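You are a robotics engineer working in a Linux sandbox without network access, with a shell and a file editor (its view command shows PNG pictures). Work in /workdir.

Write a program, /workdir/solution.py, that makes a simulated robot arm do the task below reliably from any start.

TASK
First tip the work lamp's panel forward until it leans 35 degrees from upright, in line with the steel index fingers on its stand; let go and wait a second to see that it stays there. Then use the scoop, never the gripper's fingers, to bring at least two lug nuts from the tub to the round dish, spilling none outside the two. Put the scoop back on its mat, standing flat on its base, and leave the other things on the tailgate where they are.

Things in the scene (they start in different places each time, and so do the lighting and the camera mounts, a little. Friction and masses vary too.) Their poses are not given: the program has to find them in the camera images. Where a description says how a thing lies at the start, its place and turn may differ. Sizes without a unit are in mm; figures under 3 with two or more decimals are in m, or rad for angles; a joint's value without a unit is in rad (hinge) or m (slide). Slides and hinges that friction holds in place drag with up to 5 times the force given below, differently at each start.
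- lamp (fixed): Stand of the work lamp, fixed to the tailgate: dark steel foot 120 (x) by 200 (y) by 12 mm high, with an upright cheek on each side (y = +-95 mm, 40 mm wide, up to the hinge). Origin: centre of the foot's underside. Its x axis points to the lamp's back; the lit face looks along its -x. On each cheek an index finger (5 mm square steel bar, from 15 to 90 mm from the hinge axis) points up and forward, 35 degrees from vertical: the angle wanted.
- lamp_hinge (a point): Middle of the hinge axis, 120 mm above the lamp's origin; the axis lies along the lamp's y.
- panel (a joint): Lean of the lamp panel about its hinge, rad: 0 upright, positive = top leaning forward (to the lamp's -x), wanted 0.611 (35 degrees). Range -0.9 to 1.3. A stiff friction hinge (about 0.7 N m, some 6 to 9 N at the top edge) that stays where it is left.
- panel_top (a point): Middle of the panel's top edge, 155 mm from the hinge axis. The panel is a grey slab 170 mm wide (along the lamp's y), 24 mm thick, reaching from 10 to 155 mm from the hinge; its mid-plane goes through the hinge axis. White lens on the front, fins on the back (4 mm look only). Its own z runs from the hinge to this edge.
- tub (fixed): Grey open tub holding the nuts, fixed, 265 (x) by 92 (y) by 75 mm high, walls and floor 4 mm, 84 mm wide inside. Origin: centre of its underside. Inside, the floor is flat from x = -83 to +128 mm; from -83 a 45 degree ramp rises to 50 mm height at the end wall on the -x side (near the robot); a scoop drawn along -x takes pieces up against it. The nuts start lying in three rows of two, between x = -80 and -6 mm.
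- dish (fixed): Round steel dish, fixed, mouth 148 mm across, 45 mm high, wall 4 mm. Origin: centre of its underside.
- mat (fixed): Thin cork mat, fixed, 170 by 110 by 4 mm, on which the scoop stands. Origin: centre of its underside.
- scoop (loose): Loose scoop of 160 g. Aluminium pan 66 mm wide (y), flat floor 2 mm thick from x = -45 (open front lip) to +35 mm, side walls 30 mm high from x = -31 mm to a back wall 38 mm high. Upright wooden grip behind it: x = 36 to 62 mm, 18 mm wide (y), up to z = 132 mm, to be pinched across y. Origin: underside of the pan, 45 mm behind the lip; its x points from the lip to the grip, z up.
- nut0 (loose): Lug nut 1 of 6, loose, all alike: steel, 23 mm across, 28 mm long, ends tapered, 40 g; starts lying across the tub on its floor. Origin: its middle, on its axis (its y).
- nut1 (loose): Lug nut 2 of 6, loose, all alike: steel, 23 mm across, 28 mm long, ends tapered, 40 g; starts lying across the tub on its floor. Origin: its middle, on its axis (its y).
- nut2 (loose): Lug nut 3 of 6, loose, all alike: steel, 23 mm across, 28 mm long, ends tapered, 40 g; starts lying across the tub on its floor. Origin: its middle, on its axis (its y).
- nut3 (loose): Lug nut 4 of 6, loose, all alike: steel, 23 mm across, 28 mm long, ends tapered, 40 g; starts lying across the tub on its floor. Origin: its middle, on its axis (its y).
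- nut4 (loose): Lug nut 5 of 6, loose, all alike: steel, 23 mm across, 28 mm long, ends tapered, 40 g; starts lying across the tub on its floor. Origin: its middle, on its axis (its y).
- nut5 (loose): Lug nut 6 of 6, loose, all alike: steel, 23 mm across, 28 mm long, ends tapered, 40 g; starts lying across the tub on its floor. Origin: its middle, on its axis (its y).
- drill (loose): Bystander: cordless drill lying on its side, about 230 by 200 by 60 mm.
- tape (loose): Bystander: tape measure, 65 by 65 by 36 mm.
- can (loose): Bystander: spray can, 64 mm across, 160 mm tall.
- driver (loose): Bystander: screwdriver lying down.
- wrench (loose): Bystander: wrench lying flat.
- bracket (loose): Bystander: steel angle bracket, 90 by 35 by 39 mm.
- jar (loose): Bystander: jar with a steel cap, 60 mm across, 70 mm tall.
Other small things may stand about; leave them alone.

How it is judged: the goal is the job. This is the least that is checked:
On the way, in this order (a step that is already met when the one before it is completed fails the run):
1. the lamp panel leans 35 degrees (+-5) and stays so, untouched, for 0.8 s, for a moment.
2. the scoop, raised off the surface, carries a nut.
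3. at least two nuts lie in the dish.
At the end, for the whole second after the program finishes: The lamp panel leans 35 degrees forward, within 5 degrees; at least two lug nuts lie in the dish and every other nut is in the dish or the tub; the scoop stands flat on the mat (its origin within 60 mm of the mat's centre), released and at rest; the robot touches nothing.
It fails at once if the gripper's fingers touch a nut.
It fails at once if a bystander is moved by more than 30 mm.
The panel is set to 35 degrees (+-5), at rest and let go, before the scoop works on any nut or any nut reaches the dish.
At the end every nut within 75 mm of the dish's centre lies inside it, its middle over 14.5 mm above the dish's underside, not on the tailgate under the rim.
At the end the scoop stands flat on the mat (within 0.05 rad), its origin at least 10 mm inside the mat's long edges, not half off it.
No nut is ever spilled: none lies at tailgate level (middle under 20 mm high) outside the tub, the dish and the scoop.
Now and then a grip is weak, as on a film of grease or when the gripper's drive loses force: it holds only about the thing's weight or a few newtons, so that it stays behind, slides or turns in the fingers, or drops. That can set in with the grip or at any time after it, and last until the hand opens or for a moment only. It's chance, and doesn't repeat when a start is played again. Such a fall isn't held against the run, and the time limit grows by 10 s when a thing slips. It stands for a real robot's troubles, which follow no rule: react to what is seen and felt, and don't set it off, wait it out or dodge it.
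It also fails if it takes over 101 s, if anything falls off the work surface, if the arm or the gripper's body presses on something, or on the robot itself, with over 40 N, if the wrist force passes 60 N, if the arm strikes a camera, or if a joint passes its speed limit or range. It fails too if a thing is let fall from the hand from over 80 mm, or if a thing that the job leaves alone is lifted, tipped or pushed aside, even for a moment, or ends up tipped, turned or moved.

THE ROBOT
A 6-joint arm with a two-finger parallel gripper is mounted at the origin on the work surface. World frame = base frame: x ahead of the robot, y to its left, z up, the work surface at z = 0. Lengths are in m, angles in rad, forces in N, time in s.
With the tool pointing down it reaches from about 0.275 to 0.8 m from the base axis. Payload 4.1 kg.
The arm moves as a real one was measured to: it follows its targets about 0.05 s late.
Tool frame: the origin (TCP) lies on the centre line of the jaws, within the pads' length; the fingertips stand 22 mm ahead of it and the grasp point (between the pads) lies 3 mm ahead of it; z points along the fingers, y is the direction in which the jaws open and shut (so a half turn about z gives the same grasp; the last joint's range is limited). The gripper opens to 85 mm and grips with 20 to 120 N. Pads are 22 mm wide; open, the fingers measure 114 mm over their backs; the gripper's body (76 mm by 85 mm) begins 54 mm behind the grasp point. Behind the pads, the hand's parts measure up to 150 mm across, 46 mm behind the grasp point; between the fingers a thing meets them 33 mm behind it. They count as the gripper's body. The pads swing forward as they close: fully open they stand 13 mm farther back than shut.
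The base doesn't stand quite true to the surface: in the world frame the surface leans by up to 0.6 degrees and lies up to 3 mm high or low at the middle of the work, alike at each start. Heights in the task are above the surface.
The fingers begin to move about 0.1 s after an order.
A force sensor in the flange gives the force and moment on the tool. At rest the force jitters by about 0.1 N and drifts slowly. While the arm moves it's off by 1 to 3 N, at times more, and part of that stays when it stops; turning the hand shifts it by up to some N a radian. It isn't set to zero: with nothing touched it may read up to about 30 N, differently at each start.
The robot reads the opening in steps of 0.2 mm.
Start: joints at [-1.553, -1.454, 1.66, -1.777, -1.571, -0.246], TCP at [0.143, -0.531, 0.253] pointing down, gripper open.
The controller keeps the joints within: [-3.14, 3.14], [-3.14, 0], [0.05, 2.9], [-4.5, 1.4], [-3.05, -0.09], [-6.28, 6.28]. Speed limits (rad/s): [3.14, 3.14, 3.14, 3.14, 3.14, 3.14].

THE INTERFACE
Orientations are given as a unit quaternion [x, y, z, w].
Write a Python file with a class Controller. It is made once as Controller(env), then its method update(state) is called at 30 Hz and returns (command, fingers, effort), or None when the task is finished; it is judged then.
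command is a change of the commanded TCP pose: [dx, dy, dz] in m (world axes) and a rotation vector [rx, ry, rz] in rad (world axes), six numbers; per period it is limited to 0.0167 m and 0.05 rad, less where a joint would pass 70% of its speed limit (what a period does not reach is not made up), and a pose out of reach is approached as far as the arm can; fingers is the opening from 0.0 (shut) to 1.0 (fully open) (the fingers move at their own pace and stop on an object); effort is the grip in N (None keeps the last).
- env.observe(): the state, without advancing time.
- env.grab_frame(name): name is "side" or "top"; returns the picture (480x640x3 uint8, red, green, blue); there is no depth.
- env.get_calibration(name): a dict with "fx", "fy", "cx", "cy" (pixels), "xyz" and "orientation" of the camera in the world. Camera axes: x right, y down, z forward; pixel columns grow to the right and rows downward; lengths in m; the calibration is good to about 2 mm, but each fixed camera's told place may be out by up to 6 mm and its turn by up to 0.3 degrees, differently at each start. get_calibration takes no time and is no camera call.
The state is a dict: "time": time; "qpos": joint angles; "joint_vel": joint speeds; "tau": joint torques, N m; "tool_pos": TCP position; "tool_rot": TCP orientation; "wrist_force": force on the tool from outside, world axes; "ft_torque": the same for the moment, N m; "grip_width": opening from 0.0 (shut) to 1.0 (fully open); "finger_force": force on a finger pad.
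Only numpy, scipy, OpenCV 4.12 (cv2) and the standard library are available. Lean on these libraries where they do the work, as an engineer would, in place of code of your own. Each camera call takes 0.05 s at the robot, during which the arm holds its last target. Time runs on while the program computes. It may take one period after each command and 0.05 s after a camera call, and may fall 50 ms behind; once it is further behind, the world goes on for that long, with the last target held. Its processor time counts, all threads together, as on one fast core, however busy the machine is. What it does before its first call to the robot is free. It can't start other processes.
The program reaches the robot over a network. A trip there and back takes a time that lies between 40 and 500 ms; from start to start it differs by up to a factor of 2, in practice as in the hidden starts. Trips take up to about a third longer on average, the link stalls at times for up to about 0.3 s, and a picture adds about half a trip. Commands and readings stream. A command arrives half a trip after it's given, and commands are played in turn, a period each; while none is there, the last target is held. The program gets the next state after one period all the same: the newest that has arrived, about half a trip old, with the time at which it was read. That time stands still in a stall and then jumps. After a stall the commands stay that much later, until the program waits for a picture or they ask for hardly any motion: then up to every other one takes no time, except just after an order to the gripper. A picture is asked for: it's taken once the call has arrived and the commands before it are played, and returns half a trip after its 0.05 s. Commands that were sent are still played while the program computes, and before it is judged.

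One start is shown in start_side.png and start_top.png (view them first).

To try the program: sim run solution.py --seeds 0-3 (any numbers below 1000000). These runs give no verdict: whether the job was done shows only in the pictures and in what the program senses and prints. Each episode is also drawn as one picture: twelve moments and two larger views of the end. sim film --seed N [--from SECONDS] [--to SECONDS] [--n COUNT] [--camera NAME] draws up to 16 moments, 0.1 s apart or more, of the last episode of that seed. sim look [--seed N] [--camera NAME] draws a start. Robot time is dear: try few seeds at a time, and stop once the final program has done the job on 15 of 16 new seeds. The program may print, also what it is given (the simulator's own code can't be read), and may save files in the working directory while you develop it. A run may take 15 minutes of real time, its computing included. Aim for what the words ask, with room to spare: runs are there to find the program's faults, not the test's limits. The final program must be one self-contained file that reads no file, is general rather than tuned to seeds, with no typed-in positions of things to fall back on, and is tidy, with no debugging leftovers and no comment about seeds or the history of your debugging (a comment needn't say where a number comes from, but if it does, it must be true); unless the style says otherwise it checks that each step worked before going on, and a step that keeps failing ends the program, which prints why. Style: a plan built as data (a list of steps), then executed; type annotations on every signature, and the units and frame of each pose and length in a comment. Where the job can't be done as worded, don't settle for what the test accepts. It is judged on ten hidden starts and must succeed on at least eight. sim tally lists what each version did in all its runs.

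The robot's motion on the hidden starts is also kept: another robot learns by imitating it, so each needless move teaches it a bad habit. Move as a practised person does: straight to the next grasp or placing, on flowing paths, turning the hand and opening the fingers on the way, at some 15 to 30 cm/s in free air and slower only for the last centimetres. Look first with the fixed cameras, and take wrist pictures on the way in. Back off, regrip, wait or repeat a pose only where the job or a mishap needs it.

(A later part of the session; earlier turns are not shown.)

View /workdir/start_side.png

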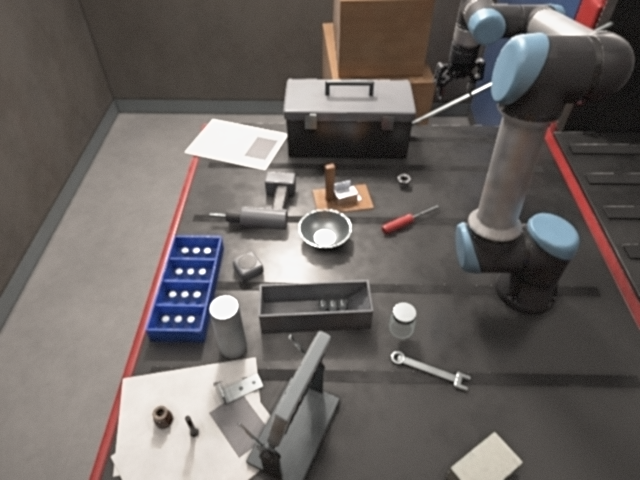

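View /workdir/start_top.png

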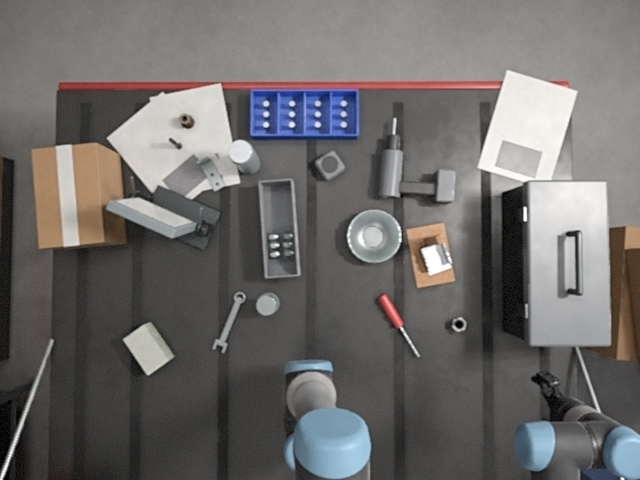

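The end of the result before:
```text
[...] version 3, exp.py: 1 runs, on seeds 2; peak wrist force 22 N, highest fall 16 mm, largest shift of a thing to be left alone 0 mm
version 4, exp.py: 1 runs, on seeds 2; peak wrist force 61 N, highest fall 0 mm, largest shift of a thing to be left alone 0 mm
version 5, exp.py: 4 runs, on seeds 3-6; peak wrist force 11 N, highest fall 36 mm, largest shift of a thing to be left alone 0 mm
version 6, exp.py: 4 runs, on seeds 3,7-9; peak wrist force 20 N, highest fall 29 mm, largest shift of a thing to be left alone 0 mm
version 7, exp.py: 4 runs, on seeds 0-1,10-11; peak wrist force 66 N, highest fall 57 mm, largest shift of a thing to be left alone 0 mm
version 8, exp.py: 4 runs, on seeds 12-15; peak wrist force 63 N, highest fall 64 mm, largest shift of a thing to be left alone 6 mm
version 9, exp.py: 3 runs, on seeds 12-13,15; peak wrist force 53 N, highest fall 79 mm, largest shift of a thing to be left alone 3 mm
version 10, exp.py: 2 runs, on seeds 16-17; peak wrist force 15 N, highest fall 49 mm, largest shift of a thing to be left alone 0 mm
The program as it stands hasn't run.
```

```bash
cd /workdir; sed -n 262,425p dev/p2_vision.py; cat dev/an.py; ls dev pics | head -100
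```

```text
    response = np.choose(look.astype(int), [step, ridge, warm, 0.5 * step + warm]) / light.mean(1, keepdims=True)
    before, here, after = response[:, :-2], response[:, 1:-1], response[:, 2:]
    offsets = offsets[4:-4]
    strength = np.where((here >= before) & (here > after), here ** 2 / (here ** 2 + 0.08 ** 2), 0.0)
    best = (strength * np.exp(-(offsets / reach) ** 2)).argmax(1)
    a, b, c, strength = (values[np.arange(len(best)), best] for values in (before, here, after, strength))
    miss = offsets[best] + np.clip(0.25 * (c - a) / (2 * b - a - c + 1e-9), -0.25, 0.25)
    return Match(index, normal, pixels + miss[:, None] * normal, strength, miss)


def support(views: Sequence[View], placed: Placed, others: Placed = [], slack: float = 1.0) -> float:
    """Share (0 to 1) of the visible edge samples that lie on an edge, within about `slack` px."""
    found = [match(view, placed, 2.0 * slack, others) for view in views]
    return sum((m.strength * np.exp(-0.5 * (m.miss / slack) ** 2)).sum() for m in found) / (
        1 + sum(len(m.index) for m in found))


def normal_equations(view: View, model: Model, p: Array, reach: float, others: Placed) -> tuple[Array, Array]:
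    """Robust Gauss-Newton terms for the model's parameters followed by six of the camera."""
    placed = model(p)
    found = match(view, placed, reach, others)
    points = world_points(placed)[found.index]
    moved = [view.project(world_points(model(p + d))[found.index]) for d in 1e-5 * np.eye(len(p))]
    moved += [view.project(points, view.camera @ nudge(d)) for d in 1e-5 * np.eye(6)]
    jacobian = ((np.array(moved) - view.project(points)) * found.normal).sum(-1) / 1e-5
    weighted = jacobian * found.strength / (1 + (found.miss / (0.35 * reach)) ** 2)
    return weighted @ jacobian.T, weighted @ found.miss


def fit(views: Sequence[View], model: Model, start: Array, reaches: Sequence[float] = (5, 4, 3, 2, 2),
        others: Placed = [], damping: Array | float = 1e3) -> Array:
    """Model parameters that put its edges on those of the pictures."""
    p, n = np.array(start, float), len(start)
    for reach in reaches:
        terms = [normal_equations(view, model, p, reach, others) for view in views]
        p += np.linalg.solve(sum(h[:n, :n] for h, _ in terms) + np.eye(n) * damping, sum(g[:n] for _, g in terms))
    return p


# Spread of the errors in a camera's told place (m) and turn (rad), and of an edge's place (px).
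CAMERA_SPREAD, EDGE_SPREAD = np.repeat([0.003, 0.0022], 3), 1.0


def fit_scene(views: Sequence[View], things: list[tuple[Model, Array]]) -> tuple[list[Array], Array]:
    """Fits all things and both cameras' errors together; returns the parameters and those errors."""
    ends = np.cumsum([0] + [len(p) for _, p in things])
    x = np.concatenate([p for _, p in things] + [view.correction for view in views])
    prior = np.r_[np.zeros(ends[-1]), np.tile((EDGE_SPREAD / CAMERA_SPREAD) ** 2, len(views))]
    for reach in (4, 3, 2.5, 2, 2):
        hessian, gradient = np.diag(prior + 1e2), -prior * x
        placed = [model(x[a:b]) for (model, _), a, b in zip(things, ends, ends[1:])]
        for i, (model, _) in enumerate(things):
            others = [item for j, parts in enumerate(placed) if j != i for item in parts]
            for k, view in enumerate(views):
                h, g = normal_equations(view, model, x[ends[i]:ends[i + 1]], reach, others)
                index = np.r_[ends[i]:ends[i + 1], ends[-1] + 6 * k + np.arange(6)]
                hessian[np.ix_(index, index)] += h
                gradient[index] += g
        x += np.linalg.solve(hessian, gradient)
        corrections = x[ends[-1]:].reshape(-1, 6)
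        for view, correction in zip(views, corrections):
            view.correct(correction)
    return [x[a:b] for a, b in zip(ends, ends[1:])], corrections


# ----------------------------------------------------------------------------- searching the tailgate

class Search:
    """Slides outlines of level edges over the arm's reach, in pictures rectified to each edge's height."""
    CELL, MARGIN, TURNS = 0.004, 50, 12  # m, cells, edge directions
    LOW, HIGH = np.array([0.27, -0.55]), np.array([0.90, 0.55])  # world x, y (m)

    def __init__(self, views: Sequence[View]) -> None:
        self.views = views
        self.size = np.round((self.HIGH - self.LOW) / self.CELL).astype(int)
        cells = np.indices(self.size + 2 * self.MARGIN).transpose(1, 2, 0)
        self.grid = self.LOW + (cells - self.MARGIN) * self.CELL
        self.planes: dict[tuple[int, int], Array] = {}

    def plane(self, level: int, look: int) -> Array:
        """Edge evidence per direction and cell, at a height of `level` cells."""
        if (level, look) not in self.planes:
            corners = self.grid[[0, 0, -1, -1], [0, -1, -1, 0]]
            rows, columns = self.grid.shape[:2]
            cells = np.float32([[0, 0], [columns - 1, 0], [columns - 1, rows - 1], [0, rows - 1]])
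            layers = []
            for view in self.views:
                pixels = view.project(np.array([on_surface(x, y, 0.0, level * self.CELL)[:3, 3] for x, y in corners]))
                image = cv2.warpPerspective(view.warmth / view.light if look == WARM else np.log(view.light / view.usual),
                                            cv2.getPerspectiveTransform(cells, np.float32(pixels)), (columns, rows),
                                            flags=cv2.INTER_LINEAR | cv2.WARP_INVERSE_MAP, borderMode=cv2.BORDER_REPLICATE)
                layers.append(self.tones(image) if look in (PALE, DARK) else self.edges(image))
            layers = np.array(layers, np.int16)
            plane = layers.sum(0, dtype=np.int16) // 2 + layers.min(0)
            self.planes[level, look] = 80 - plane if look == DARK else plane
        return self.planes[level, look]

    def edges(self, image: Array) -> list[Array]:
        size, angle = cv2.cartToPolar(cv2.Sobel(image, -1, 0, 1), cv2.Sobel(image, -1, 1, 0))
        strength = (40 * size ** 2 / (size ** 2 + 0.4 ** 2)).astype(np.uint8)
        sector = (angle * (4 * self.TURNS / np.pi) + 0.5).astype(np.uint8)
        layers = []
        for k in range(self.TURNS):
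            agrees = np.abs(wrap(np.arange(256) - 4 * k, 4 * self.TURNS)) <= 4
            evidence = strength * cv2.LUT(sector, agrees.astype(np.uint8))
            layers.append(cv2.dilate(evidence, np.ones((3, 3), np.uint8)) // 2 + evidence // 2)
        return layers

    def tones(self, image: Array) -> list[Array]:
        return [(40 * paleness(image)).astype(np.uint8)] * self.TURNS

    def votes(self, part: Part, frame: Array) -> Array:
        """Evidence for the part, held at `frame` relative to a point of the tailgate, for every such point."""
        points, tangents = apply(frame, part.table[:, :3]), part.table[:, 3:6] @ frame[:3, :3].T
        cells = np.round(points / self.CELL).astype(int)
        cells[:, 2] -= cells[:, 2] % 2 * (cells[:, 2] > 25)
        turns = np.round(np.arctan2(tangents[:, 0], -tangents[:, 1]) * self.TURNS / np.pi).astype(int) % self.TURNS
        total = np.zeros(self.size, np.int16)
        for (i, j, level), turn, look in zip((cells + (self.MARGIN, self.MARGIN, 0)).tolist(), turns, part.table[:, 12]):
            total += self.plane(level, int(look))[turn, i:i + self.size[0], j:j + self.size[1]]
        return total

    def peaks(self, maps: list[tuple[Array, tuple[float, ...]]], count: int, apart: float = 0.02) -> list[Array]:
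        """Best world x, y (m) with the further parameters of their maps, at least `apart` (m) from each other."""
        stack = np.array([votes for votes, _ in maps])
        best, result = stack.max(0), []
        for _ in range(count):
            i, j = np.unravel_index(best.argmax(), best.shape)
            result.append(np.r_[self.LOW + np.array([i, j]) * self.CELL, maps[stack[:, i, j].argmax()][1]])
            cv2.circle(best, (int(j), int(i)), round(apart / self.CELL), 0, -1)
        return result


def best_fit(views: Sequence[View], model: Model, starts: Sequence[Array], others: Placed = []) -> Array:
    fits = [fit(views, model, start, (5, 3, 2.5), others) for start in starts]
    return max(fits, key=lambda p: support(views, model(p), others, slack=1.5))


def facing_evidence(views: Sequence[View], lamp: Array) -> float:
    """How well the fins show on the panel's back and the index fingers at its front."""
    (_, stand), (_, panel) = lamp_model(lamp)
    back = apply(panel, [[(0.014, y, z) for y in np.linspace(-0.06, 0.06, 60)] for z in (0.06, 0.08, 0.10)])
    evidence = 0.0
    for view in views:
        sight = view.camera[:3, 3] - back[1, 30]
        if sight @ panel[:3, 0] > 0.08 * np.linalg.norm(sight):
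            profile = view.sample(view.light, view.project(back)).mean(0)
            evidence += 10 * np.std(profile - gaussian_filter1d(profile, 4)) / profile.mean()
    return evidence + support(views, [(INDEX_FINGERS, stand)], [(PANEL, panel)], slack=1.5)


def find_lamp(search: Search) -> Array:
    foot = Part().loop(rectangle(0.060, 0.100, 0.012), STEP, spacing=0.028)
    slab = Part()
    for x in (-PANEL_HALF_THICK, PANEL_HALF_THICK):
        slab.line((x, -PANEL_HALF_WIDTH, PANEL_REACH), (x, PANEL_HALF_WIDTH, PANEL_REACH), STEP, spacing=0.019)
    for y in (-PANEL_HALF_WIDTH, PANEL_HALF_WIDTH):
        slab.line((-0.008, y, PANEL_REACH), (0.008, y, PANEL_REACH), STEP)
    slab.line((0.0, -PANEL_HALF_WIDTH, PANEL_REACH), (0.0, PANEL_HALF_WIDTH, PANEL_REACH), PALE, spacing=0.019)
    foot.loop(rectangle(0.048, 0.088, 0.012), DARK, spacing=0.05)
    maps = []
    for yaw in np.radians(np.arange(90, 270, 6)):
        base = search.votes(foot, pose(yaw=yaw))
        maps += [(base + search.votes(slab, panel_pose(pose(yaw=yaw), lean)), (yaw, lean))
exec(open('tv.py').read())
import pickle
np.set_printoptions(precision=2,suppress=True,linewidth=220)
log,pics,sc=pickle.load(open(f'../data/s{sys.argv[1]}.pk','rb'))
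f0=log[0][1]['wrist_force'];t0=log[0][1]['ft_torque']
for i,(tag,st,T) in enumerate(log):
    if float(sys.argv[2])<=st['time']<=float(sys.argv[3]) and i%int(sys.argv[4])==0:
        print(tag[:8],'%.2f'%st['time'],(st['tool_pos']*1e3).round(0),(st['wrist_force']-f0).round(1),st['ft_torque']-t0,'%.1f %.1f'%(st['grip_width']*85,st['finger_force']))
dev:
P.json
an.py
hook.py
mk.py
p0_head.py
p1_geom.py
p2_vision.py
p3_arm.py
p4_task.py
pv.py
run.sh
t1.py
t2.py
t3.py
t4.py
t5.py
t6.py
t7.py
tv.py
wrap.py
x1.py
x2.py

pics:
film_27_2.png
film_28_2.png
film_32_3.png
film_32_4.png
film_32_5.png
film_32_6.png
film_36_3.png
film_36_7.png
film_36_8.png
film_36_9.png
film_40_0.png
film_40_1.png
film_40_10.png
film_40_11.png
film_44_12.png
film_44_13.png
film_44_14.png
film_44_15.png
film_47_12.png
film_47_13.png
film_47_15.png
film_49_16.png
film_49_17.png
look_1.png
part_0_3.png
part_1_15.png
```

```bash
cd /workdir/dev; sed -n 250,262p p2_vision.py; mkdir -p bak; cp p?_*.py bak/
cat > edit.py <<'E'
def sub(fn, pairs):
    s=open(fn).read()
    for a,b in pairs:
        assert s.count(a)==1,(fn,a,s.count(a))
        s=s.replace(a,b)
    open(fn,'w').write(s)

sub('p0_head.py',[('from __future__','''"""Sets the work lamp's panel to 35 degrees, then scoops lug nuts from the tub into the dish.

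The things are found by fitting edge models to the pictures of the two fixed cameras. The job is the
list PLAN at the end of the file: each of its STEPS has an action, a check, and the steps that take
its place if the check fails. A step that keeps failing ends the program, which prints why.

Lengths are in m, angles in rad, forces in N and times in s; image coordinates are in px. The world
frame is the robot's base frame. A thing's own frame is the one the task gives it.
"""
from __future__''')])

sub('p1_geom.py',[
('def inverse(frame: Array) -> Array:\n','def inverse(frame: Array) -> Array:\n    """Pose (m) of a frame\'s parent in that frame."""\n'),
('period: float = 2 * np.pi) -> float:\n','period: float = 2 * np.pi) -> float:\n    """An angle (rad) brought to within half a period of zero."""\n'),
])

s=open('p2_vision.py').read()
s=s.replace('others: Placed = []','others: Placed = ()')
open('p2_vision.py','w').write(s)
sub('p2_vision.py',[
('''# What a sample of a model looks like: a brightness step, a thin bright line, a step to or from
# the colour of wood, either kind of step on the outline only, or (in the coarse search only) a pale or a dark surface.
''','''# What a sample of a model looks like: a brightness step, a thin bright line, a step to or from the
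# colour of wood, either kind of step but only where it is on the thing's outline, or (in the coarse
# search only) a pale or a dark surface.
'''),
('`camera` is the camera\'s pose in the world.','`camera` is the camera\'s pose in the world (m).'),
('"""Image values at a 2-D array of sub-pixel places."""','"""Image values at a 2-D array of places (px)."""'),
('''    boxes: list[Array] = field(default_factory=list)  # low and high corner

''','''    boxes: list[Array] = field(default_factory=list)  # low and high corner

    @cached_property
    def table(self) -> Array:
        """The rows as one array."""
        return np.array(self.rows).reshape(-1, 13)

'''),
('''
    def __post_init__(self) -> None:
        self._table: Array | None = None

    @property
    def table(self) -> Array:
        if self._table is None:
            self._table = np.array(self.rows).reshape(-1, 13)
        return self._table
''',''),
('''spacing: float = 0.009) -> Part:
        start, span''','''spacing: float = 0.009) -> Part:
        """Adds a straight edge, sampled every `spacing` (m) and seen where one of its faces is."""
        start, span'''),
('''spacing: float = 0.009) -> Part:
        for start, end''','''spacing: float = 0.009) -> Part:
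        """Adds the edges round a face."""
        for start, end'''),
('''count: int) -> Part:
''','''count: int) -> Part:
        """Adds a circular edge about the z axis; radius and z in m."""
'''),
('"""A solid box; with a look, its edges are sampled."""','"""Adds a solid box; with a look, its edges are sampled."""'),
('-> list[tuple[float, float, float]]:\n','-> list[tuple[float, float, float]]:\n    """Corners (m) of a level rectangle centred on the z axis."""\n'),
('def stand_part() -> Part:\n','def stand_part() -> Part:\n    """Foot and cheeks, lamp frame, m."""\n'),
('def index_part() -> Part:\n','def index_part() -> Part:\n    """The index fingers, lamp frame, m."""\n'),
('def panel_part() -> Part:\n','def panel_part() -> Part:\n    """Slab and lens, panel frame (origin on the hinge axis, z to the top edge), m."""\n'),
('def scoop_part() -> Part:\n','def scoop_part() -> Part:\n    """Grip and pan, scoop frame, m."""\n'),
('def tub_part() -> Part:\n','def tub_part() -> Part:\n    """Rim and walls, tub frame, m."""\n'),
('MAT = Part().loop(rectangle(MAT_HALF_LENGTH + 0.0005, MAT_HALF_WIDTH + 0.0005, MAT_THICK - 0.001), WARM, spacing=0.007)',
 'MAT = Part().loop(rectangle(MAT_HALF_LENGTH + 0.0005, MAT_HALF_WIDTH + 0.0005, MAT_THICK - 0.001), WARM,\n                  spacing=0.007)'),
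('Placed = list[tuple[Part, Array]]  # parts with their poses in the world','Placed = Sequence[tuple[Part, Array]]  # parts with their poses in the world, m'),
('def world_points(placed: Placed) -> Array:\n','def world_points(placed: Placed) -> Array:\n    """The parts\' edge samples, world, m."""\n'),
('hidden(points[index], eye, placed + others)','hidden(points[index], eye, [*placed, *others])'),
('others + [(SCOOP, scoop)])','[*others, (SCOOP, scoop)])'),
('    def edges(self, image: Array) -> list[Array]:\n','    def edges(self, image: Array) -> list[Array]:\n        """Edge strength (0 to 40) per direction."""\n'),
('    def tones(self, image: Array) -> list[Array]:\n','    def tones(self, image: Array) -> list[Array]:\n        """Paleness (0 to 40), alike in every direction."""\n'),
('others: Placed = ()) -> Array:\n    fits =','others: Placed = ()) -> Array:\n    """The best supported of the fits from several starts."""\n    fits ='),
('def find_lamp(search: Search) -> Array:\n','def find_lamp(search: Search) -> Array:\n    """World x, y (m), yaw and lean (rad) of the lamp; front and back may be swapped."""\n'),
('def find_tub(search: Search) -> Array:\n','def find_tub(search: Search) -> Array:\n    """World x, y (m) and yaw (rad) of the tub, with the ramp at the end nearer the robot."""\n'),
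('def find_dish(search: Search) -> Array:\n','def find_dish(search: Search) -> Array:\n    """World x, y (m) of the dish."""\n'),
('def find_mat(search: Search) -> Array:\n','def find_mat(search: Search) -> Array:\n    """World x, y (m) and yaw (rad) of the mat."""\n'),
('def find_can(search: Search) -> Array:\n','def find_can(search: Search) -> Array:\n    """World x, y (m) of the spray can, which stands taller than the scoop is carried."""\n'),
('''SCOOP_CORNERS = np.array([[x, y, z] for x in (LIP_X, 0.0, PAN_BACK) for y in (-PAN_HALF_WIDTH, PAN_HALF_WIDTH)
                          for z in (0.0, 0.03)] + [[GRIP_HIGH[0], 0.0, z] for z in (0.0, 0.065, 0.13)])  # scoop frame, m
GRIP_MIDDLE = np.add(GRIP_LOW, GRIP_HIGH) / 2  # scoop frame, m
PAN_SPOTS = np.array([[x, y, 0.016] for x in (-0.025, 0.0, 0.022) for y in (-0.022, 0.0, 0.022)])  # scoop frame, m
''','''# Points of the scoop, scoop frame, m.
SCOOP_CORNERS = np.array([*product((LIP_X, 0.0, PAN_BACK), (-PAN_HALF_WIDTH, PAN_HALF_WIDTH), (0.0, 0.03)),
                          *product([GRIP_HIGH[0]], [0.0], (0.0, 0.065, 0.13))])
PAN_SPOTS = np.array([*product((-0.025, 0.0, 0.022), (-0.022, 0.0, 0.022), [0.016])])
GRIP_MIDDLE = np.add(GRIP_LOW, GRIP_HIGH) / 2
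PINCH = np.array([GRIP_MIDDLE[0], 0.0, 0.115])  # where the fingers hold the grip

# The fingers as solids that hide the grip, tool frame, m.
FINGERS = (Part().box((-0.013, -0.030, -0.080), (0.013, -0.010, 0.022), None)
           .box((-0.013, 0.010, -0.080), (0.013, 0.030, 0.022), None))
'''),
('''FINGERS = Part().box((-0.013, -0.030, -0.080), (0.013, -0.010, 0.022), None).box(
    (-0.013, 0.010, -0.080), (0.013, 0.030, 0.022), None)  # tool frame, m


PINCH = np.array([GRIP_MIDDLE[0], 0.0, 0.115])  # where the fingers hold the grip, scoop frame, m


''',''),
('"""Edge support for a scoop pose,','"""Edge support for a world pose of the scoop,'),
('''    starts = [np.r_[places[i], yaw] for i in distinct_best(scores, places, 0.01, 4) for yaw in np.arange(-3.0, 3.2, 0.3)]''',
'''    starts = [np.r_[places[i], yaw]
              for i in distinct_best(scores, places, 0.01, 4) for yaw in np.arange(-3.0, 3.2, 0.3)]'''),
('"""How the scoop has slipped from its expected world pose, and the evidence for that."""','"""How the scoop has slipped (m, m, rad) from its expected world pose, and the evidence for that."""'),
('''        outline = view.project(apply(on_surface(*mat), rectangle(MAT_HALF_LENGTH + 0.006, MAT_HALF_WIDTH + 0.006, 0.002)))
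''','''        outline = view.project(corners)
'''),
('''    masked = [copy(view) for view in views]
''','''    masked = [copy(view) for view in views]
    corners = apply(on_surface(*mat), rectangle(MAT_HALF_LENGTH + 0.006, MAT_HALF_WIDTH + 0.006, 0.002))
'''),
('''            best = distinct_best(grip_evidence(masked, middles, axes), np.c_[middles, 0.06 * axes], 0.016, 12 if spread else 5)
''','''            scores = grip_evidence(masked, middles, axes)
            best = distinct_best(scores, np.c_[middles, 0.06 * axes], 0.016, 12 if spread else 5)
'''),
('''    now, before = (np.log([view.sample(view.light, view.project(spots)) for view in group]) for group in (views, earlier))''',
'''    now, before = (np.log([view.sample(view.light, view.project(spots)) for view in group])
                   for group in (views, earlier))'''),
('near: Array, mat: Array, others: Placed) -> Array | None:','near: Array, mat: Array,\n                      others: Placed) -> Array | None:'),
('''              for best, slide, roll in product(fits[-2:], (-0.025, -0.012, 0.0, 0.012, 0.025), np.arange(-1.5, 1.6, 0.3))]''',
'''              for best in fits[-2:] for slide in (-0.025, -0.012, 0.0, 0.012, 0.025)
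              for roll in np.arange(-1.5, 1.6, 0.3)]'''),
('''@dataclass
class Scene:''','''# ----------------------------------------------------------------------------- the scene

@dataclass
class Scene:'''),
('''    lamp: Array
    tub: Array
    dish: Array
    mat: Array
    can: Array
    corrections: Array
''','''    lamp: Array  # world x, y (m), yaw, lean (rad)
    tub: Array  # world x, y (m), yaw (rad)
    dish: Array  # world x, y (m)
    mat: Array  # world x, y (m), yaw (rad)
    can: Array  # world x, y (m)
    corrections: Array  # per camera: shift (m) and turn (rad) in its told frame
'''),
("the standing scoop's world x, y (m) and yaw (rad);","the standing scoop's world pose (m);"),
('''                image = cv2.warpPerspective(view.warmth / view.light if look == WARM else np.log(view.light / view.usual),
                                            cv2.getPerspectiveTransform(cells, np.float32(pixels)), (columns, rows),
                                            flags=cv2.INTER_LINEAR | cv2.WARP_INVERSE_MAP, borderMode=cv2.BORDER_REPLICATE)
''','''                image = view.warmth / view.light if look == WARM else np.log(view.light / view.usual)
                homography = cv2.getPerspectiveTransform(cells, np.float32(pixels))
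                image = cv2.warpPerspective(image, homography, (columns, rows), borderMode=cv2.BORDER_REPLICATE,
                                            flags=cv2.INTER_LINEAR | cv2.WARP_INVERSE_MAP)
'''),
('''        for (i, j, level), turn, look in zip((cells + (self.MARGIN, self.MARGIN, 0)).tolist(), turns, part.table[:, 12]):''',
'''        cells[:, :2] += self.MARGIN
        for (i, j, level), turn, look in zip(cells.tolist(), turns, part.table[:, 12]):'''),
])
sub('p0_head.py',[('from itertools','from functools import cached_property\nfrom itertools')])

sub('p3_arm.py',[
('Command = tuple[Array, float, float]\nAction = Generator[Command, None, Any]','Command = tuple[Array, float, float]  # tool step (m, rad, world axes), opening (0 to 1), effort (N)\nAction = Generator[Command, None, Any]  # yields one command a period'),
('FULL_OPENING = 0.085  # m\n','FULL_OPENING = 0.085  # m\nTOOL = np.eye(4)  # the tool frame in itself\n'),
('carried: Array = np.eye(4)','carried: Array = TOOL'),
('''    smooth = gaussian_filter1d(np.hstack([places, quaternions]), blend / PERIOD, axis=0, mode="nearest", truncate=2.5)
    return [rigid(xyz, matrix) for xyz, matrix in zip(smooth[1:, :3], Rotation.from_quat(smooth[1:, 3:]).as_matrix())]''',
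'''    smooth = gaussian_filter1d(np.c_[places, quaternions], blend / PERIOD, axis=0, mode="nearest", truncate=2.5)[1:]
    return list(map(rigid, smooth[:, :3], Rotation.from_quat(smooth[:, 3:]).as_matrix()))'''),
('self.target = self.tool  # commanded tool pose, world','self.target = self.tool  # commanded tool pose, world, m'),
('"""Measured tool pose, world."""','"""Measured tool pose, world, m."""'),
('towards a tool pose (world).','towards a tool pose (world, m).'),
('    def hold(self, seconds: float) -> Action:\n','    def hold(self, seconds: float) -> Action:\n        """Keeps the commanded pose."""\n'),
])

sub('p4_task.py',[
('''# This one runs the other way, in the tub's frame turned by half a turn.
UP_THE_END_WALL = ((-0.010, 0.086, -0.4, 0.15), (-0.010, 0.030, -0.4, 0.10), (-0.010, 0.001, -0.4, 0.02),
                   (-0.060, 0.001, -0.25, 0.06), (-0.108, 0.001, 0.0, 0.05), (-0.122, 0.001, 0.0, 0.025),
                   (-0.122, 0.035, CARRY_PITCH, 0.03), (-0.105, 0.075, CARRY_PITCH, 0.08), (-0.100, 0.125, CARRY_PITCH, 0.14))
''',''),
('''               (-0.103, 0.040, CARRY_PITCH, 0.04), (-0.092, 0.075, CARRY_PITCH, 0.10), (-0.090, 0.125, CARRY_PITCH, 0.14))''',
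'''               (-0.103, 0.040, CARRY_PITCH, 0.04), (-0.092, 0.075, CARRY_PITCH, 0.10),
               (-0.090, 0.125, CARRY_PITCH, 0.14))'''),
('''        if self.strokes == 0:
            return along(floor, LEVEL_ENTRY + UP_THE_RAMP, 0.5)
        if self.strokes % 2 == 1:
            return along(floor, STEEP_ENTRY + UP_THE_RAMP, 0.5)
        return along(floor @ pose(yaw=np.pi), UP_THE_END_WALL, 0.5)
''','''        return along(floor, (STEEP_ENTRY if self.stroked else LEVEL_ENTRY) + UP_THE_RAMP, 0.5)
'''),
('''"""The lip's way through the tub. Later strokes are for nuts that have rolled back along it."""''','''"""World vias of the lip through the tub. Later strokes enter steeply, behind nuts that rolled back."""'''),
('        self.strokes = self.pours = 0\n','        self.stroked = False  # the nuts no longer lie in their rows\n        self.pours = 0\n'),
('''        self.strokes += not self.on_tub_floor()
        self.loaded = True
''','''        self.stroked = self.loaded = True
'''),
('''    def on_tub_floor(self) -> bool:
        """Whether the held scoop stands flat in the tub, facing the ramp."""
        lip = self.lip()
        return (self.in_tub(lip @ inverse(LIP)) and not self.awkward and lip[2, 3] < 0.012 and tilt_of(lip) < 0.05
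                and abs(wrap(yaw_of(lip) - self.scene.tub[2])) < 0.3)
''','''    def faces_ramp(self) -> bool:
        """Whether the held scoop is in or over the tub, with its lip towards the ramp."""
        lip = self.lip()
        return self.in_tub(lip @ inverse(LIP)) and abs(wrap(yaw_of(lip) - self.scene.tub[2])) < 0.3

    def on_tub_floor(self) -> bool:
        """Whether the held scoop stands flat in the tub, ready for a stroke."""
        lip = self.lip()
        return self.faces_ramp() and not self.awkward and lip[2, 3] < 0.012 and tilt_of(lip) < 0.05
'''),
('''        elif self.in_tub(lip @ inverse(LIP)) and lip[2, 3] < 0.2:''','''        elif self.faces_ramp() and lip[2, 3] < 0.2:'''),
('''            facing_ramp = abs(wrap(yaw_of(lip) - yaw_of(floor))) < np.pi / 2
            place = floor @ (pose((np.clip(x, -0.07, ENTRY_X), 0.0, 0.0)) if facing_ramp
                             else pose((np.clip(x, 0.035, 0.115), 0.0, 0.0), np.pi))
            yield from self.set_down(place, 0.026)
''','''            yield from self.set_down(floor @ pose((np.clip(x, -0.07, ENTRY_X), 0.0, 0.0)), 0.026)
'''),
("# usual tool pose in the scoop's frame","# usual tool pose in the scoop's frame, m"),
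("underside in the scoop's frame","underside in the scoop's frame, m"),
("# of the top and side cameras\n","# of the top and side cameras, m and rad\n"),
("# world pose of the scoop when out of the hand; None if unknown","# its world pose (m) when out of the hand; None if unknown"),
("# scoop pose in the tool frame","# scoop pose in the tool frame, m"),
('    def look(self, name: str) -> View:\n','    def look(self, name: str) -> View:\n        """A picture from the named camera, taken once the commands sent so far are played."""\n'),
('return lamp_model(self.scene.lamp) + tub_model(self.scene.tub) + [(FINGERS, self.arm.target)]','return [*lamp_model(self.scene.lamp), *tub_model(self.scene.tub), (FINGERS, self.arm.target)]'),
('self.solids() + [(SCOOP, self.arm.target @ self.held)]','[*self.solids(), (SCOOP, self.arm.target @ self.held)]'),
('''        return pose(tips + side * PAD_HALF_WIDTH * lamp[:3, 0] + TIP_AHEAD * UP, wrap(yaw_of(lamp), np.pi)) @ HAND_DOWN''',
'''        centre = tips + side * PAD_HALF_WIDTH * lamp[:3, 0] + TIP_AHEAD * UP
        return pose(centre, wrap(yaw_of(lamp), np.pi)) @ HAND_DOWN'''),
('''        arc = [self.pusher(angle, side) for angle in np.linspace(lean - side * 0.2, LEAN_WANTED + max(side, 0) * PUSH_EXTRA, 16)]''',
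'''        goal = LEAN_WANTED + max(side, 0) * PUSH_EXTRA
        arc = [self.pusher(angle, side) for angle in np.linspace(lean - side * 0.2, goal, 16)]'''),
('    def check_panel(self) -> None:\n','    def check_panel(self) -> None:\n        """Measures the lean in both cameras."""\n'),
('"""Commanded world pose of the lip."""','"""Commanded world pose of the lip, m."""'),
('    def check_hold(self) -> None:\n','    def check_hold(self) -> None:\n        """Raises Slip unless the fingers press firmly on the grip."""\n'),
('    def pick_up(self) -> Action:\n','    def pick_up(self) -> Action:\n        """Grasps the scoop where it was last seen and lifts it."""\n'),
('    def check_grip(self) -> None:\n','    def check_grip(self) -> None:\n        """Looks that the scoop has come up with the hand, and whether nuts are still in it."""\n'),
('    def check_usable_grip(self) -> None:\n','    def check_usable_grip(self) -> None:\n        """As check_grip, for a grasp that has to serve for scooping."""\n'),
('    def go_to_tub(self) -> Action:\n','    def go_to_tub(self) -> Action:\n        """Carries the empty scoop to above the start of its stroke."""\n'),
('    def check_over_tub(self) -> None:\n','    def check_over_tub(self) -> None:\n        """Looks that the scoop still sits true before it enters the narrow tub."""\n'),
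('    def check_load(self) -> None:\n','    def check_load(self) -> None:\n        """Looks that the scoop sits true and carries nuts."""\n'),
('"""A slip matters here only if the scoop has fallen or is needed again."""','"""Counts the nuts. A slip matters here only if the scoop has fallen or is needed again."""'),
('    def to_mat(self) -> Action:\n','    def to_mat(self) -> Action:\n        """Carries the scoop to the mat, looks how it hangs, and sets it down."""\n'),
('    def put_back(self) -> Action:\n','    def put_back(self) -> Action:\n        """Leaves the scoop on the mat, with the hand clear of it."""\n'),
('''                self.scoop = shifted(self.scoop, (slip[0] - (PINCH - GRIP_MIDDLE)[2] * slip[2], 0.0, 0.0) if flat else slip)
''','''                slide = np.array([slip[0] - (PINCH - GRIP_MIDDLE)[2] * slip[2], 0.0, 0.0])
                self.scoop = shifted(self.scoop, slide if flat else slip)
'''),
('''            lookout = pose((*(LOOKOUT_RADIUS * near / np.linalg.norm(near)), 0.3), yaw_of(arm.target @ HAND_DOWN)) @ HAND_DOWN
            yield from arm.move([Via(clear, 0.2), Via(at_height(clear, max(clear[2, 3], 0.26)), 0.2), Via(lookout, 0.22, 0.6)])
        views = [self.look(name) for name in CAMERAS]
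''','''            lookout = pose((*(LOOKOUT_RADIUS * near / np.linalg.norm(near)), 0.3), yaw_of(arm.target @ HAND_DOWN))
            yield from arm.move([Via(clear, 0.2), Via(at_height(clear, max(clear[2, 3], 0.26)), 0.2),
                                 Via(lookout @ HAND_DOWN, 0.22, 0.6)])
        views, earlier = [self.look(name) for name in CAMERAS], list(self.first_views.values())
'''),
('find_fallen_scoop(views, list(self.first_views.values()), self.lost_at','find_fallen_scoop(views, earlier, self.lost_at'),
('''        return min((on_surface(x, y, yaw + turn, MAT_THICK) @ pose((PLACE_X, 0.0, 0.0)) for turn in (0.0, np.pi)), key=cost)''',
'''        places = [on_surface(x, y, yaw + turn, MAT_THICK) @ pose((PLACE_X, 0.0, 0.0)) for turn in (0.0, np.pi)]
        return min(places, key=cost)'''),
('class Controller:\n','class Controller:\n    """Executes PLAN, one command a period."""\n\n'),
])
E
python3 edit.py && cat p0_head.py p1_geom.py p2_vision.py p3_arm.py p4_task.py > ../solution.py; cd ..; awk 'length>120{print FILENAME":"FNR": "length": "$0}' dev/p?_*.py; python3 -m pyflakes solution.py 2>&1 | head; python3 - <<'P'
import ast,re
s=open('solution.py').read(); t=ast.parse(s)
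for n in ast.walk(t):
    if isinstance(n,ast.FunctionDef):
        if n.returns is None or any(a.annotation is None and a.arg!='self' for a in n.args.args): print('noann',n.name)
names=[n.name for n in ast.walk(t) if isinstance(n,(ast.FunctionDef,ast.ClassDef))]+[x.id for n in t.body if isinstance(n,ast.Assign) for y in n.targets for x in ast.walk(y) if isinstance(x,ast.Name)]+[a.name for n in t.body if isinstance(n,(ast.Import,ast.ImportFrom)) for a in n.names]
print([n for n in names if len(re.findall(r'\b'+n+r'\b',s))<2])
P
grep -n -i "seed\|DBG\|open(" solution.py
```

```text
    pixels, look = pixels[index], table[index, 12:]
    along = view.project(points[index] + 0.001 * tangent[index]) - pixels
    along /= np.linalg.norm(along, axis=1, keepdims=True)
    normal = along[:, ::-1] * (1, -1)
    offsets = np.arange(-reach - 2.0, reach + 2.01, 0.5)
    places = pixels[:, None] + offsets[:, None] * normal[:, None]
    light, warmth = (sum(view.sample(image, places + k * along[:, None]) for k in (-1.0, 0.0, 1.0)) / 3
                     for image in (view.light, view.warmth))
    step = np.abs(light[:, 5:-1] - light[:, 1:-5])
    ridge = np.maximum(2 * light[:, 3:-3] - light[:, 6:] - light[:, :-6], 0.0)
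    warm = np.abs(warmth[:, 6:] - warmth[:, :-6])
    warm = np.sqrt(warm * (step + 0.15 * warm))  # colour bleeds, so brightness places the edge
    response = np.choose(look.astype(int), [step, ridge, warm, 0.5 * step + warm]) / light.mean(1, keepdims=True)
['Controller', 'update', 'RAMP_FOOT', 'annotations', 'numpy']
```

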